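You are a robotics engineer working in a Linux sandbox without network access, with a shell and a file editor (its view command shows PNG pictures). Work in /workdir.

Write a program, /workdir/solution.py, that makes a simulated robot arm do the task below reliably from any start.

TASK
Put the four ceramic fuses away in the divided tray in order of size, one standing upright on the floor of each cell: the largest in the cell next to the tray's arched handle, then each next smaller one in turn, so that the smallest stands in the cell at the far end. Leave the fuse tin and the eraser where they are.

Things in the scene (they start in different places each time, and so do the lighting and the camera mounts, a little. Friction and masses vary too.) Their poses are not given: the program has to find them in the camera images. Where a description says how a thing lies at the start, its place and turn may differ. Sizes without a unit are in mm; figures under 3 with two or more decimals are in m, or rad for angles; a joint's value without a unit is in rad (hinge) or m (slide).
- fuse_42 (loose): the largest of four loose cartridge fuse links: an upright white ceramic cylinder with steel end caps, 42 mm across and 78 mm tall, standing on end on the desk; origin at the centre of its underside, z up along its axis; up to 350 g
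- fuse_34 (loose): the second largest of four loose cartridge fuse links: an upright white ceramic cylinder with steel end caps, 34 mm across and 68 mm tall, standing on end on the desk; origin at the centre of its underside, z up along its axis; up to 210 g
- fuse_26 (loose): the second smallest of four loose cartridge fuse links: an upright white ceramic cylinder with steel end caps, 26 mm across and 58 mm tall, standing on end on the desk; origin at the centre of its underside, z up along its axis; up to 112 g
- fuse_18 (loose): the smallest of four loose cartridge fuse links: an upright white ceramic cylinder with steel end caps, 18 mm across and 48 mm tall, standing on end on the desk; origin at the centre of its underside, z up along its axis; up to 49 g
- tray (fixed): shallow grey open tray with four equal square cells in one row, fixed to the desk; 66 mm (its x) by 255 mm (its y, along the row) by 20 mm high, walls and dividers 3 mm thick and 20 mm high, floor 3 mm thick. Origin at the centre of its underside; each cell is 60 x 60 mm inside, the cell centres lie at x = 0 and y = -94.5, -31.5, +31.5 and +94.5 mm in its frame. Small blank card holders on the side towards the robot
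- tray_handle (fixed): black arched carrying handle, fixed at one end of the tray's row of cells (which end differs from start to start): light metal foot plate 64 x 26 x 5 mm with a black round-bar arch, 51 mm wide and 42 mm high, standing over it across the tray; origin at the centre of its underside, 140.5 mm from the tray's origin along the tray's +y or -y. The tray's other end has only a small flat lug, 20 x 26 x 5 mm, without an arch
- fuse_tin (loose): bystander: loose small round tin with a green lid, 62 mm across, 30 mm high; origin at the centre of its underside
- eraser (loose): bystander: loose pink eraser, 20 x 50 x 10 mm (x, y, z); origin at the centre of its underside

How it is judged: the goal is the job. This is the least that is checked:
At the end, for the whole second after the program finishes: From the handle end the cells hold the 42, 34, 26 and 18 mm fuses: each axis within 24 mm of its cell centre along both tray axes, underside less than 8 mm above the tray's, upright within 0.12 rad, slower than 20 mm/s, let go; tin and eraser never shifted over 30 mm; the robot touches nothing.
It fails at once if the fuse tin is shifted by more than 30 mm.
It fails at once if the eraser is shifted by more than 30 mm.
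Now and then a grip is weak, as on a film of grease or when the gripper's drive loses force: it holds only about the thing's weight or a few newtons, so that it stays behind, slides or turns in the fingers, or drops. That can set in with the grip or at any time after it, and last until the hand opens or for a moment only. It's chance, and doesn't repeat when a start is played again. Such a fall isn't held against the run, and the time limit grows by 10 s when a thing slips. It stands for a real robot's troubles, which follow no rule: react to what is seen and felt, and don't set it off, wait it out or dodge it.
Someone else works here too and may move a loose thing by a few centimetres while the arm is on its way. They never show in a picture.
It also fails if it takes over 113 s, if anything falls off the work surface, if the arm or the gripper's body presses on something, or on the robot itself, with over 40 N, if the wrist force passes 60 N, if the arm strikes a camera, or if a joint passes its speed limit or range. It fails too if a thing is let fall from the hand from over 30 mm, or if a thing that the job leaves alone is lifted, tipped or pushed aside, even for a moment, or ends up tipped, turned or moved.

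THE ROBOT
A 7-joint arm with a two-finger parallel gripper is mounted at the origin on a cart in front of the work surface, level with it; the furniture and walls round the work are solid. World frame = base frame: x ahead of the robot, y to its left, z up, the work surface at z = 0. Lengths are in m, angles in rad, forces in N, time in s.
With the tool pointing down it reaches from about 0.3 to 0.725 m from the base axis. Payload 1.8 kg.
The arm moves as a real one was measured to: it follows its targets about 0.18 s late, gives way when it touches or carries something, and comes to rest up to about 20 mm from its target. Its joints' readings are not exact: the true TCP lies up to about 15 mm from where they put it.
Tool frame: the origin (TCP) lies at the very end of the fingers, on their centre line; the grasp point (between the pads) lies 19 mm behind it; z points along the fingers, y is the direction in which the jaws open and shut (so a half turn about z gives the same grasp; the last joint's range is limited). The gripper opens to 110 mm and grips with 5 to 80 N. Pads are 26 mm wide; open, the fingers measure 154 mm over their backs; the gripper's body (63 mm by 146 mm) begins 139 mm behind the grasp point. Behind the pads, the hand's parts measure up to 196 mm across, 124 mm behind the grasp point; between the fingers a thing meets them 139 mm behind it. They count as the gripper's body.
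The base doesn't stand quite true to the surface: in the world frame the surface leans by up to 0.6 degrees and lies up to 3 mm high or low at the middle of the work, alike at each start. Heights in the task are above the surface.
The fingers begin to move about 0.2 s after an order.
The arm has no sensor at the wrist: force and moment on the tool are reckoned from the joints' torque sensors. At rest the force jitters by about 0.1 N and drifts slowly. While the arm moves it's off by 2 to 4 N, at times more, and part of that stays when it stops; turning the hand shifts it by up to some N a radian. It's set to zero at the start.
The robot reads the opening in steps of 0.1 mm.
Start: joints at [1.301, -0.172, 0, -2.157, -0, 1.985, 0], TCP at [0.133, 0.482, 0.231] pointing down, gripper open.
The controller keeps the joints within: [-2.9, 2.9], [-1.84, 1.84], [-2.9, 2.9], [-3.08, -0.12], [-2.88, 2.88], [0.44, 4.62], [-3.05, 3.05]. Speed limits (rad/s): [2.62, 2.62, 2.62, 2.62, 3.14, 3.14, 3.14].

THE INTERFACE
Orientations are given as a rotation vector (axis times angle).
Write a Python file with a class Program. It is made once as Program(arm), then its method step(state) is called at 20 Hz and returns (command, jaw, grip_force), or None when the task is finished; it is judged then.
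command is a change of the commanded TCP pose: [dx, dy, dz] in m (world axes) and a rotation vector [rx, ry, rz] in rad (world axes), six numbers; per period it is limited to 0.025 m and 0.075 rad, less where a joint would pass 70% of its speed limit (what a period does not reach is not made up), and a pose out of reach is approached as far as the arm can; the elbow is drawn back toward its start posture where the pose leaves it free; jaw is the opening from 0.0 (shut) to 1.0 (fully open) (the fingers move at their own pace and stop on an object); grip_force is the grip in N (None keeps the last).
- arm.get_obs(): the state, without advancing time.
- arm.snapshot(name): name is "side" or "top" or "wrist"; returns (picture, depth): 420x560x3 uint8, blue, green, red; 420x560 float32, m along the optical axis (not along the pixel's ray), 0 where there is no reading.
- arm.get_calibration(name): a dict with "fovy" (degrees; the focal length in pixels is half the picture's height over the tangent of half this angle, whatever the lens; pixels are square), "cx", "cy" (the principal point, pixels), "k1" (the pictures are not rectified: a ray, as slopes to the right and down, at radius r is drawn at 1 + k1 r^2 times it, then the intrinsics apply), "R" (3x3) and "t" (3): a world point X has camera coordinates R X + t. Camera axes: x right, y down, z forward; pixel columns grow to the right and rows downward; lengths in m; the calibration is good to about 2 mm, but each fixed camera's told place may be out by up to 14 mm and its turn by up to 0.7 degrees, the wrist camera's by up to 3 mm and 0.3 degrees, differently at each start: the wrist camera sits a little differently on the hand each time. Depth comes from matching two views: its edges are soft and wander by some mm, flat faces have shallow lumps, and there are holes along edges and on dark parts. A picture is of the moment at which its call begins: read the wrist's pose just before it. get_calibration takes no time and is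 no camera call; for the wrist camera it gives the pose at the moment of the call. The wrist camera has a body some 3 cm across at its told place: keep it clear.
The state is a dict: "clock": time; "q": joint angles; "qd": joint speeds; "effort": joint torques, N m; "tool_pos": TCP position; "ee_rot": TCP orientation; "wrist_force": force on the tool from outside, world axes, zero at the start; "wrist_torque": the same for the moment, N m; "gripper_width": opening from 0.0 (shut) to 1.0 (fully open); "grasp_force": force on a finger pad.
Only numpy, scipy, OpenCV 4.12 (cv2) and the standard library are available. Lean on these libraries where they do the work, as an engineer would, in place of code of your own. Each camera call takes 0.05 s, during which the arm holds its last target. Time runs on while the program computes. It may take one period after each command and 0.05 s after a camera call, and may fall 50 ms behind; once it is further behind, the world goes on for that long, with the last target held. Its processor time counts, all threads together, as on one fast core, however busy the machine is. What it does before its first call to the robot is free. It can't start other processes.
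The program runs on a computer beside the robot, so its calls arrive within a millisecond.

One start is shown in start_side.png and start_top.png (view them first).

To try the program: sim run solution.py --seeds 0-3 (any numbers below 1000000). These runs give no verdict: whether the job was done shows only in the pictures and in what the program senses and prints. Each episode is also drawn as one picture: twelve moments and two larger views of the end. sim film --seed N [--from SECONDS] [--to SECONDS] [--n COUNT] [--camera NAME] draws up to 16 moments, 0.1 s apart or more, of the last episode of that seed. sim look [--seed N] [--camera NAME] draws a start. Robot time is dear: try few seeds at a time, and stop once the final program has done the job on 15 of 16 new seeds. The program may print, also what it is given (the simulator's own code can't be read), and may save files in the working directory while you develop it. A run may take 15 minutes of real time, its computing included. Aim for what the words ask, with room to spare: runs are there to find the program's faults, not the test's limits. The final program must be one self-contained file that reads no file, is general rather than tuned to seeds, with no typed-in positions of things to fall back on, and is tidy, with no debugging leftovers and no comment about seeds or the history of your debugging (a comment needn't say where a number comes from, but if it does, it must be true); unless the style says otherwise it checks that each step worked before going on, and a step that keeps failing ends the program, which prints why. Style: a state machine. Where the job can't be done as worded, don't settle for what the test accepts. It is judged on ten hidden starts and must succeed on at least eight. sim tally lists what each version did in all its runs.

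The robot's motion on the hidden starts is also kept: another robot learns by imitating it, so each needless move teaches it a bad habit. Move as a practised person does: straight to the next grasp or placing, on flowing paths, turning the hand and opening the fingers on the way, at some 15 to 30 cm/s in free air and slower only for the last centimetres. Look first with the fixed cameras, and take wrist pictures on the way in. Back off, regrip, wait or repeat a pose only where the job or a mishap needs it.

View /workdir/start_side.png

View /workdir/start_top.png

```bash
cd /workdir; ls -la; sim --help; sim run --help; python3 -c "import numpy, scipy, cv2; print(numpy.__version__, scipy.__version__, cv2.__version__)"; nproc
```

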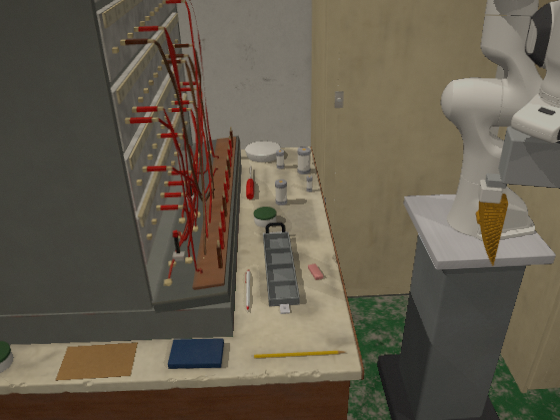

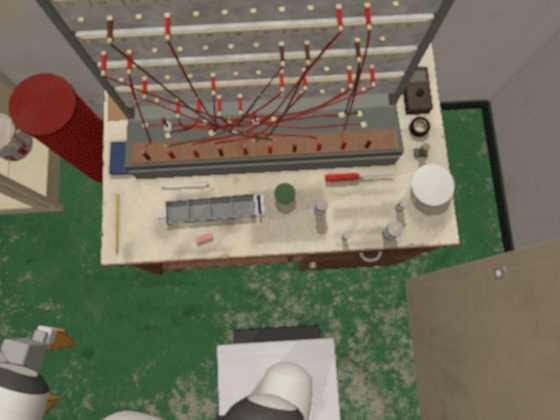

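```text
total 668
drwxr-xr-x  3 agent agent   4096 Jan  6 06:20 .
drwxr-xr-x 23 root  root    4096 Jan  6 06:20 ..
drwxr-xr-x  2 agent agent   4096 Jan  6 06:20 pics
-rw-r--r--  1 agent agent 301534 Jan  1  1970 start_side.png
-rw-r--r--  1 agent agent 367210 Jan  1  1970 start_top.png
usage: sim [-h] {run,look,film,tally} ...

positional arguments:
  {run,look,film,tally}

options:
  -h, --help            show this help message and exit
usage: sim run [-h] [--seeds SEEDS] [--film] program

positional arguments:
  program

options:
  -h, --help     show this help message and exit
  --seeds SEEDS
  --film
2.3.5 1.16.1 4.12.0
4
```

```bash
cd /workdir; sim look --help; sim film --help; mkdir -p dev; cat > dev/dump.py <<'E'
import numpy as np, pickle, time, os
class Program:
    def __init__(s, arm):
        s.arm=arm
    def step(s, st):
        d={'st':st}
        for n in ['top','side','wrist']:
            c=s.arm.get_calibration(n); im,dp=s.arm.snapshot(n); d[n]=(im,dp,c)
        k=0
        while os.path.exists(f'/workdir/dev/s{k}.pkl'): k+=1
        pickle.dump(d,open(f'/workdir/dev/s{k}.pkl','wb'))
        if k==0:
            print(st); [print(n,d[n][2]) for n in ['top','side','wrist']]
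        return None
E
sim run dev/dump.py --seeds 0-7; ls dev pics
```

```text
usage: sim look [-h] [--seed SEED] [--camera CAMERA]

options:
  -h, --help       show this help message and exit
  --seed SEED
  --camera CAMERA
usage: sim film [-h] [--seed SEED] [--from START] [--to STOP] [--n N]
                [--camera CAMERA]

options:
  -h, --help       show this help message and exit
  --seed SEED
  --from START
  --to STOP
  --n N
  --camera CAMERA
seed 0: ran (1.45 s)
  peaks (forces smoothed over 0.04 s; joint_speed as a share of its limit): {'wrist_N': 0.06, 'joint_speed': 0.0}
  printed:
    {'clock': 0.0, 'q': array([ 1.30099107e+00, -1.67836437e-01,  1.67412981e-05, -2.15734700e+00,
           -1.27212718e-07,  1.98511334e+00,  1.66588694e-05]), 'qd': array([-1.77719472e-03, -8.76397500e-04, -1.72660772e-03,  2.11236704e-05,
            6.18779783e-04,  3.24058128e-03,  4.07590992e-04]), 'effort': array([ 3.05946917e-02, -2.80702608e+01, -9.24199770e-02,  2.54486174e+01,
            7.33386161e-01,  2.68872690e+00,  2.70348401e-02]), 'tool_pos': array([0.13310198, 0.48132677, 0.22890169]), 'ee_rot': array([ 2.49790389,  1.90087119, -0.00548909]), 'wrist_force': array([0., 0., 0.]), 'wrist_torque': array([-0.00386004, -0.00249682, -0.00580612]), 'grasp_force': 0.0, 'gripper_width': 0.9996380090497737}
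    top {'fovy': 47.79140160761213, 'cx': 279.8984159300432, 'cy': 211.77925603382926, 'k1': -0.0013874307015818192, 'R': array([[-0.00983179, -0.99991552, -0.0085023 ],
           [-0.97604476,  0.01144452, -0.21726863],
           [ 0.21734758,  0.00616249, -0.97607482]]), 't': array([-0.00661325,  0.51878756,  1.23907242])}
    side {'fovy': 45.19620932832551, 'cx': 280.4220948377643, 'cy': 210.00160251555, 'k1': -0.06046434212368797, 'R': array([[-0.99898101,  0.04415151, -0.00935877],
           [ 0.03128994,  0.5280932 , -0.84860975],
           [-0.0325251 , -0.84803786, -0.52893657]]), 't': array([0.50085974, 0.02928322, 1.32857134])}
    wrist {'fovy': 55.98783260848692, 'cx': 289.96159624786384, 'cy': 205.73958823670174, 'k1': -0.00751489123823433, 'R': array([[ 9.63796989e-01, -2.66636908e-01, -3.51756788e-04],
           [-2.61026667e-01, -9.43785534e-01,  2.02815051e-01],
           [-5.44099611e-02, -1.95380717e-01, -9.79216999e-01]]), 't': array([0.00689687, 0.462819  , 0.55489718])}
seed 1: ran (1.54 s, 0.09 s of it while the program computed)
  peaks (forces smoothed over 0.04 s; joint_speed as a share of its limit): {'wrist_N': 0.06, 'joint_speed': 0.0}
seed 2: ran (1.45 s)
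  peaks (forces smoothed over 0.04 s; joint_speed as a share of its limit): {'wrist_N': 0.06, 'joint_speed': 0.0}
seed 3: ran (1.54 s, 0.09 s of it while the program computed)
  peaks (forces smoothed over 0.04 s; joint_speed as a share of its limit): {'wrist_N': 0.06, 'joint_speed': 0.0}
seed 4: ran (1.45 s)
  peaks (forces smoothed over 0.04 s; joint_speed as a share of its limit): {'wrist_N': 0.06, 'joint_speed': 0.0}
seed 5: ran (1.45 s)
  peaks (forces smoothed over 0.04 s; joint_speed as a share of its limit): {'wrist_N': 0.06, 'joint_speed': 0.0}
seed 6: ran (1.45 s)
  peaks (forces smoothed over 0.04 s; joint_speed as a share of its limit): {'wrist_N': 0.06, 'joint_speed': 0.0}
seed 7: ran (1.45 s)
  peaks (forces smoothed over 0.04 s; joint_speed as a share of its limit): {'wrist_N': 0.06, 'joint_speed': 0.0}
8 run
dev:
dump.py
s0.pkl
s1.pkl
s2.pkl
s3.pkl
s4.pkl
s5.pkl
s6.pkl
s7.pkl

pics:
```

```bash
cd /workdir; cat > dev/v.py <<'E'
import pickle,cv2,numpy as np
T=[];S=[]
for k in range(8):
    d=pickle.load(open(f'dev/s{k}.pkl','rb'))
    T.append(cv2.resize(d['top'][0][130:290,80:480],None,fx=2,fy=2,interpolation=cv2.INTER_CUBIC))
    S.append(cv2.resize(d['side'][0][110:390,180:400],None,fx=2,fy=2,interpolation=cv2.INTER_CUBIC))
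    for n in ['top','side','wrist']:
        c=d[n][2]; print(k,n,np.round(-c['R'].T@c['t'],3),round(c['fovy'],1),round(c['k1'],3))
cv2.imwrite('dev/a.png',np.vstack([np.hstack(T[i:i+2]) for i in range(0,8,2)]))
cv2.imwrite('dev/b.png',np.vstack([np.hstack(S[i:i+4]) for i in range(0,8,4)]))
d=pickle.load(open(f'dev/s0.pkl','rb'))
r=[]
for n in ['top','side','wrist']:
    im,dp,c=d[n]
    r.append(np.hstack([im,cv2.applyColorMap(np.uint8(np.clip(dp/2*255,0,255)),cv2.COLORMAP_TURBO)]))
cv2.imwrite('dev/c.png',np.vstack(r))
E
python3 dev/v.py
```

View /workdir/dev/a.png

View /workdir/dev/b.png

View /workdir/dev/c.png

```text
0 top [ 0.237 -0.02   1.322] 47.8 -0.001
0 side [0.543 1.089 0.732] 45.2 -0.06
0 wrist [0.144 0.547 0.45 ] 56.0 -0.008
1 top [ 0.22  -0.039  1.349] 47.8 -0.001
1 side [0.568 1.093 0.753] 45.2 -0.06
1 wrist [0.144 0.547 0.449] 56.0 -0.008
2 top [ 0.234 -0.039  1.342] 47.8 -0.001
2 side [0.542 1.094 0.751] 45.2 -0.06
2 wrist [0.144 0.547 0.449] 56.0 -0.008
3 top [ 0.227 -0.028  1.311] 47.8 -0.001
3 side [0.56  1.093 0.757] 45.2 -0.06
3 wrist [0.144 0.547 0.449] 56.0 -0.008
4 top [ 0.208 -0.032  1.336] 47.8 -0.001
4 side [0.567 1.082 0.747] 45.2 -0.06
4 wrist [0.144 0.547 0.449] 56.0 -0.008
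5 top [ 0.231 -0.031  1.304] 47.8 -0.001
5 side [0.549 1.092 0.757] 45.2 -0.06
5 wrist [0.144 0.547 0.449] 56.0 -0.008
6 top [ 0.212 -0.049  1.343] 47.8 -0.001
6 side [0.542 1.091 0.763] 45.2 -0.06
6 wrist [0.144 0.547 0.449] 56.0 -0.008
7 top [ 0.226 -0.023  1.31 ] 47.8 -0.001
7 side [0.542 1.075 0.731] 45.2 -0.06
7 wrist [0.144 0.547 0.449] 56.0 -0.008
```

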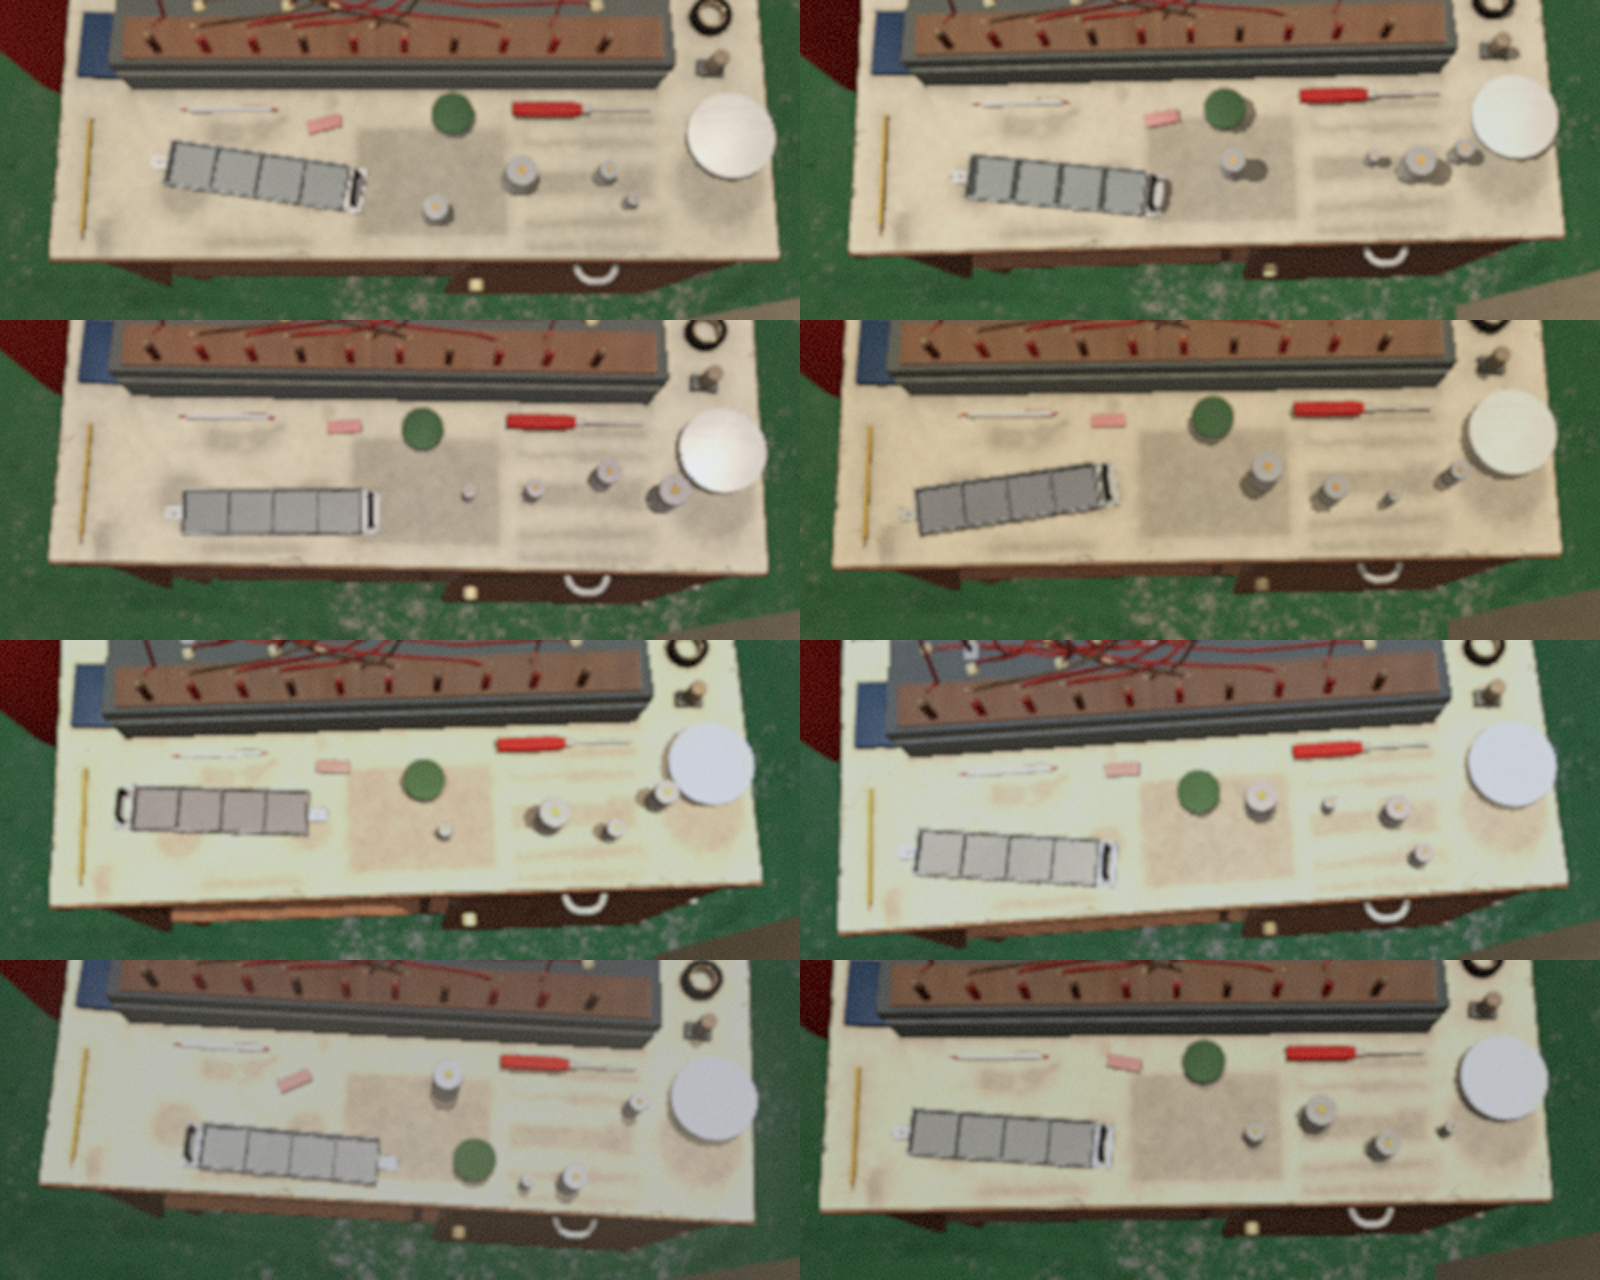

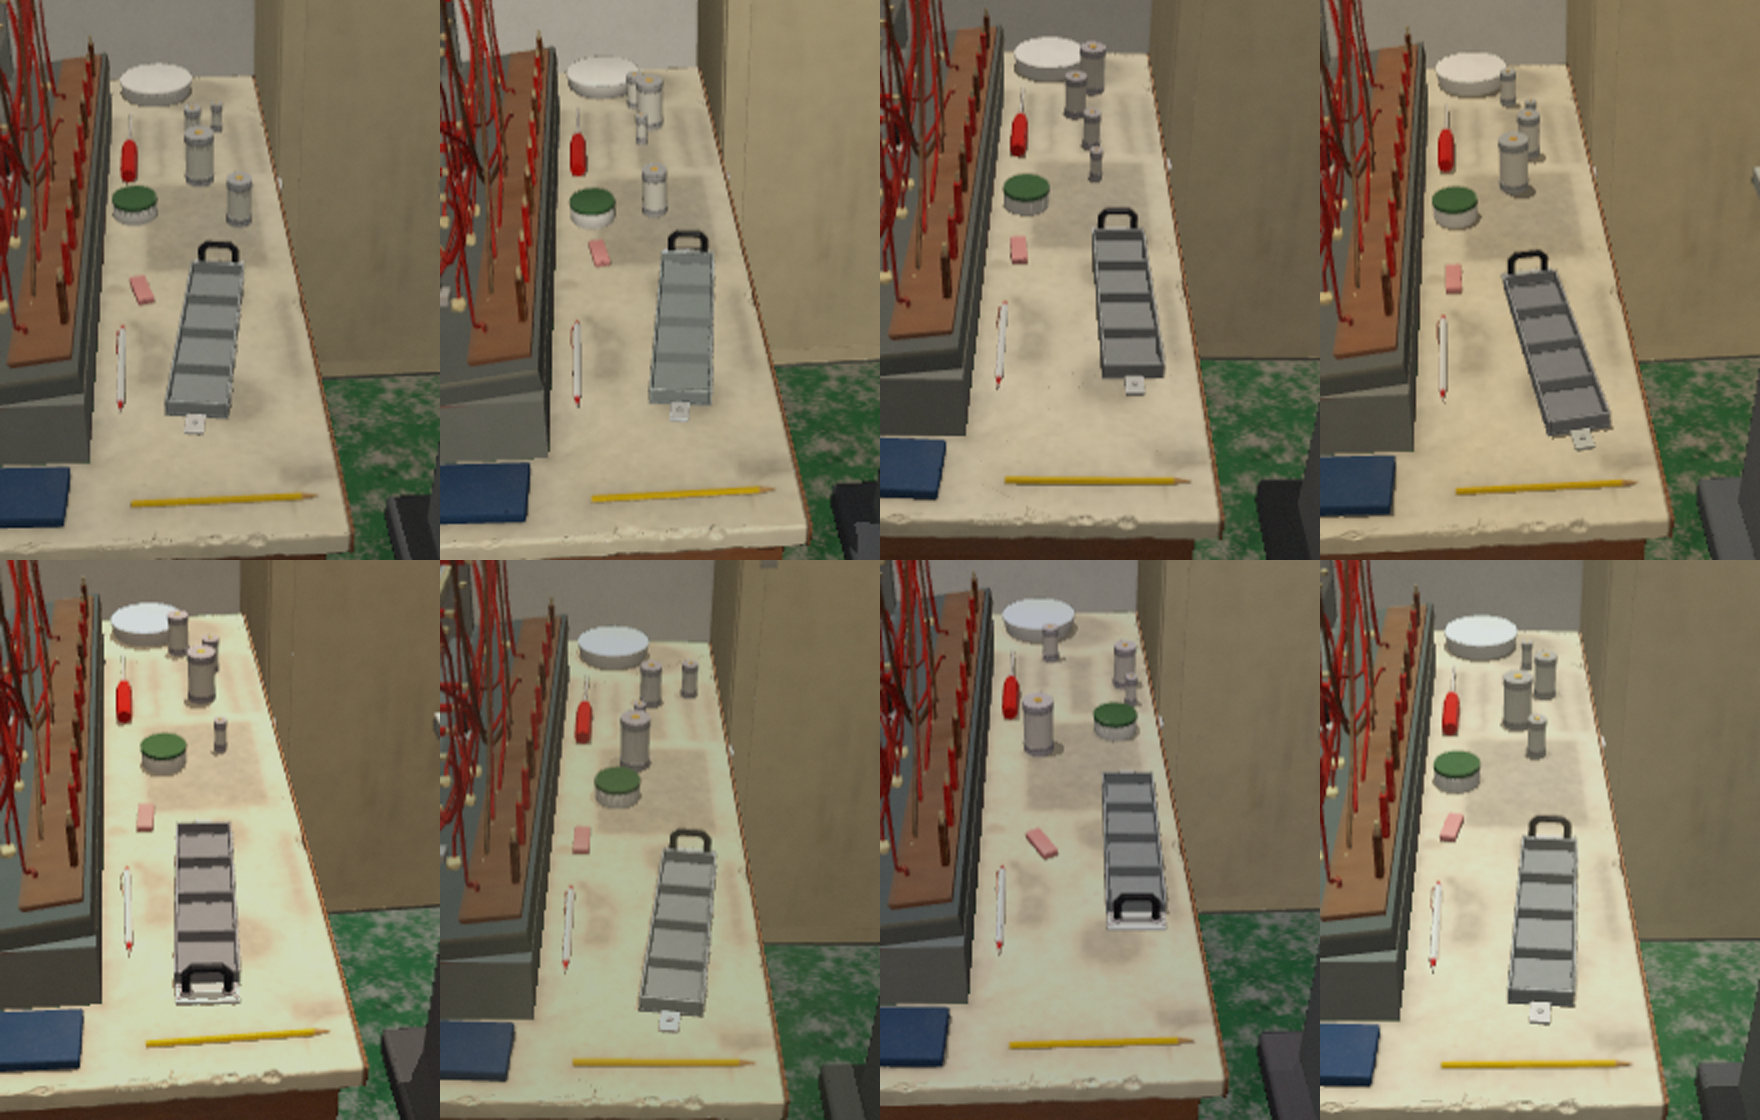

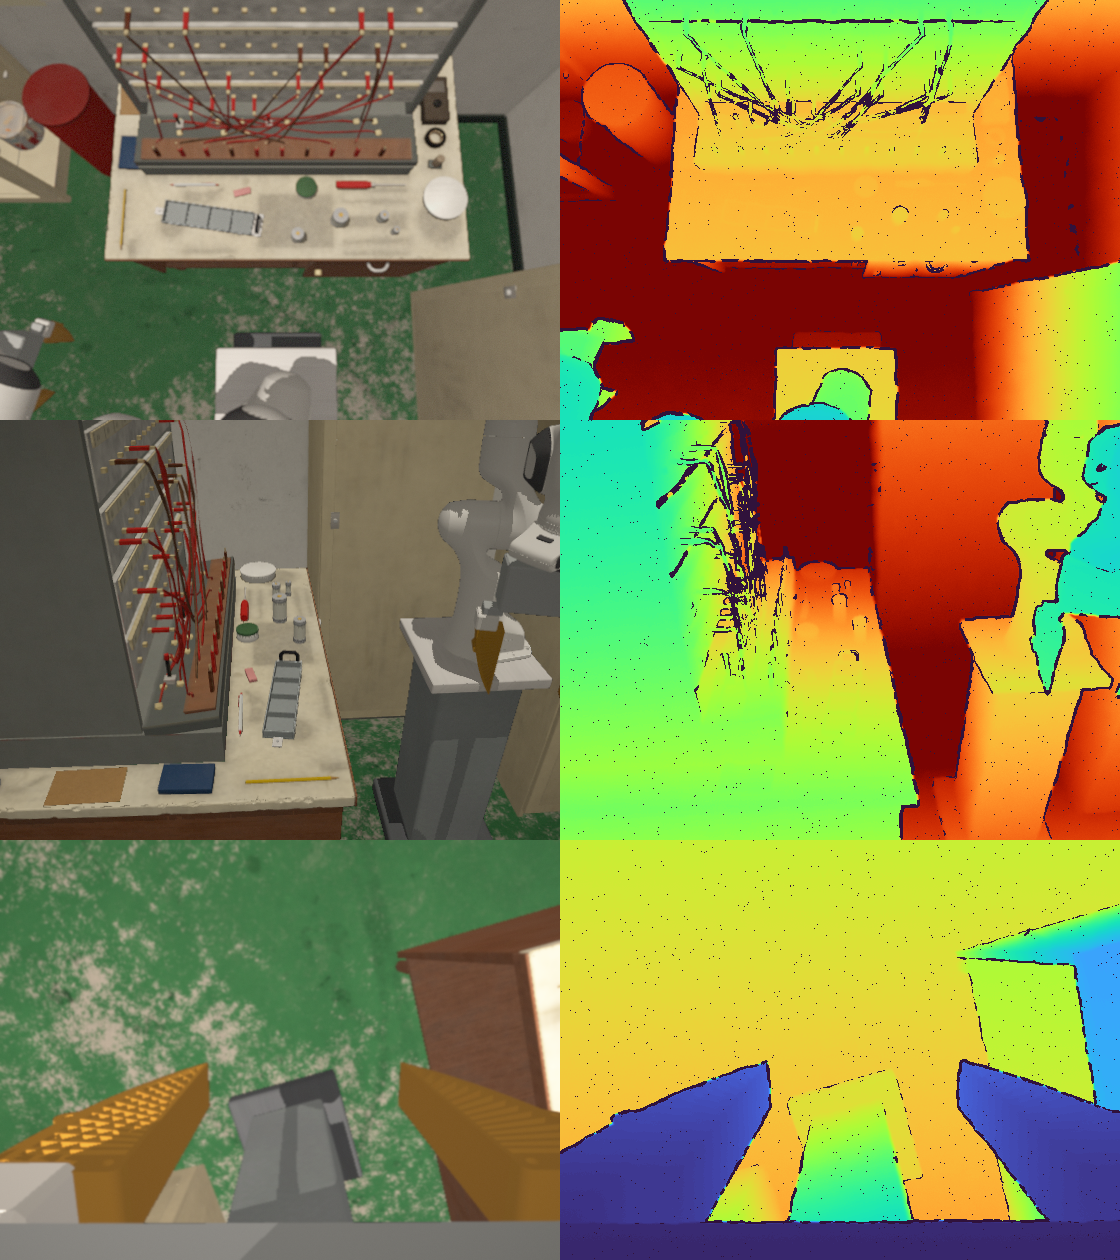

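```bash
cd /workdir; cat > dev/u.py <<'E'
import pickle,cv2,numpy as np
def cloud(dp,c):
    f=210/np.tan(np.radians(c['fovy'])/2)
    u,v=np.meshgrid(np.arange(560),np.arange(420))
    x=(u-c['cx'])/f;y=(v-c['cy'])/f
    a,b=x,y
    for _ in range(5):
        s=1+c['k1']*(a*a+b*b);a=x/s;b=y/s
    P=np.dstack([a*dp,b*dp,dp])
    return (P-c['t'])@c['R']
E
cat > dev/v.py <<'E'
import sys;sys.path.insert(0,'dev')
from u import *
import matplotlib
E
python3 dev/v.py; cat > dev/v.py <<'E'
import sys;sys.path.insert(0,'dev')
from u import *
from scipy.spatial.transform import Rotation as Ro
T=[]
for k in range(8):
    d=pickle.load(open(f'dev/s{k}.pkl','rb'))
    im,dp,c=d['top'];P=cloud(dp,c)
    z=np.where(dp>0,P[...,2],-1)
    T.append(cv2.resize(cv2.applyColorMap(np.uint8(np.clip((z+.015)/.1*255,0,255)),cv2.COLORMAP_TURBO)[130:290,80:480],None,fx=2,fy=2,interpolation=cv2.INTER_NEAREST))
cv2.imwrite('dev/a.png',np.vstack([np.hstack(T[i:i+2]) for i in range(0,8,2)]))
d=pickle.load(open(f'dev/s0.pkl','rb'))
A=np.zeros((900,1000,3),np.uint8);B=np.zeros((900,800,3),np.uint8)
for n in ['top','side']:
    im,dp,c=d[n];P=cloud(dp,c);m=dp>0;p=P[m];col=im[m]
    o=np.argsort(p[:,2]);p=p[o];col=col[o]
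    i=np.int32((1.0-p[:,0])*600);j=np.int32((0.8-p[:,1])*600);ok=(i>=0)&(i<900)&(j>=0)&(j<1000)&(p[:,2]>-.05)
    A[i[ok],j[ok]]=cv2.applyColorMap(np.uint8(np.clip(p[ok,2]/.8*255,0,255))[:,None],cv2.COLORMAP_TURBO)[:,0]
    i=np.int32((0.85-p[:,2])*1000);j=np.int32((p[:,0]-.25)*1000);ok=(i>=0)&(i<900)&(j>=0)&(j<800)&(abs(p[:,1])<.45)
    B[i[ok],j[ok]]=np.clip(col[ok]*1.5+30,0,255)
for x in np.arange(.3,1,.1):
    cv2.line(B,(int((x-.25)*1000),0),(int((x-.25)*1000),900),(80,80,0));cv2.putText(B,'%.1f'%x,(int((x-.25)*1000),15),0,.5,(255,255,255))
for z in np.arange(0,.85,.1):
    cv2.line(B,(0,int((.85-z)*1000)),(800,int((.85-z)*1000)),(80,80,0));cv2.putText(B,'%.1f'%z,(0,int((.85-z)*1000)),0,.5,(255,255,255))
for x in np.arange(-.4,1,.1):
    cv2.putText(A,'%.1f'%x,(0,int((1-x)*600)),0,.4,(255,255,255))
for y in np.arange(-.8,.8,.1):
    cv2.putText(A,'%.1f'%y,(int((.8-y)*600),12),0,.4,(255,255,255))
cv2.imwrite('dev/b.png',np.hstack([A,B]))
st=d['st'];R=Ro.from_rotvec(st['ee_rot']).as_matrix();c=d['wrist'][2]
print(R, R.T@(-c['R'].T@c['t']-st['tool_pos']), R.T@c['R'].T)
im,dp,c=d['wrist'];P=(cloud(dp,c)-st['tool_pos'])@R
m=(dp>0)&(dp<.3);p=P[m]
for z in np.arange(-.2,.01,.01):
    for sg in (1,-1):
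        q=p[(abs(p[:,2]-z)<.005)&(p[:,1]*sg>0)]
        if len(q)>5: print(round(z,2),np.round(np.percentile(q[:,:2],[2,98],axis=0).T.ravel(),3),end=' ')
    print()
E
python3 dev/v.py
```

View /workdir/dev/a.png

View /workdir/dev/b.png

```text
[[ 2.66541278e-01  9.63822795e-01 -1.16917124e-03]
 [ 9.63813474e-01 -2.66543842e-01 -4.23892728e-03]
 [-4.39721013e-03  2.98610250e-06 -9.99990332e-01]] [ 0.06538052 -0.0066755  -0.22088847] [[-9.50172256e-05 -9.80099416e-01 -1.98507245e-01]
 [ 9.99999932e-01 -2.26236671e-05 -3.66957771e-04]
 [ 3.55164135e-04 -1.98507267e-01  9.80099352e-01]]



-0.17 [0.022 0.024 0.001 0.034] -0.17 [ 0.022  0.024 -0.051 -0.001] 
-0.16 [0.02  0.024 0.001 0.037] -0.16 [ 0.02   0.024 -0.054 -0.001] 
-0.15 [0.011 0.018 0.002 0.048] -0.15 [ 0.011  0.018 -0.068 -0.001] 
-0.14 [0.004 0.011 0.004 0.056] -0.14 [ 0.006  0.014 -0.074 -0.039] 
-0.13 [-0.003  0.009  0.014  0.064] -0.13 [-0.001  0.013 -0.081 -0.056] 
-0.12 [-0.006  0.012  0.056  0.068] -0.12 [-0.005  0.013 -0.086 -0.053] 
-0.11 [-0.012  0.012  0.056  0.075] -0.11 [-0.011  0.012 -0.09  -0.053] 
-0.1 [-0.013  0.012  0.056  0.081] -0.1 [-0.012  0.012 -0.09  -0.053] 
-0.09 [-0.013  0.012  0.056  0.087] -0.09 [-0.012  0.012 -0.09  -0.053] 
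-0.08 [-0.013  0.012  0.056  0.091] -0.08 [-0.013  0.012 -0.091 -0.053] 
-0.07 [-0.014  0.012  0.056  0.087] -0.07 [-0.015  0.012 -0.086 -0.053] 
-0.06 [-0.013  0.012  0.056  0.086] -0.06 [-0.013  0.012 -0.086 -0.053] 
-0.05 [-0.013  0.012  0.056  0.082] -0.05 [-0.014  0.011 -0.082 -0.053] 
-0.04 [-0.02   0.012  0.056  0.085] -0.04 [-0.019  0.011 -0.083 -0.053] 
-0.03 [-0.014  0.012  0.056  0.076] -0.03 [-0.015  0.011 -0.072 -0.053] 
-0.02 [-0.013  0.012  0.056  0.087] -0.02 [-0.023  0.011 -0.084 -0.053] 
-0.01 [-0.018  0.011  0.056  0.087] -0.01 [-0.023  0.011 -0.102 -0.053] 
0.0 [-0.033  0.011  0.056  0.122] 0.0 [-0.077  0.009 -0.144 -0.054] 
Traceback (most recent call last):
  File "/workdir/dev/v.py", line 3, in <module>
    import matplotlib
ModuleNotFoundError: No module named 'matplotlib'
```

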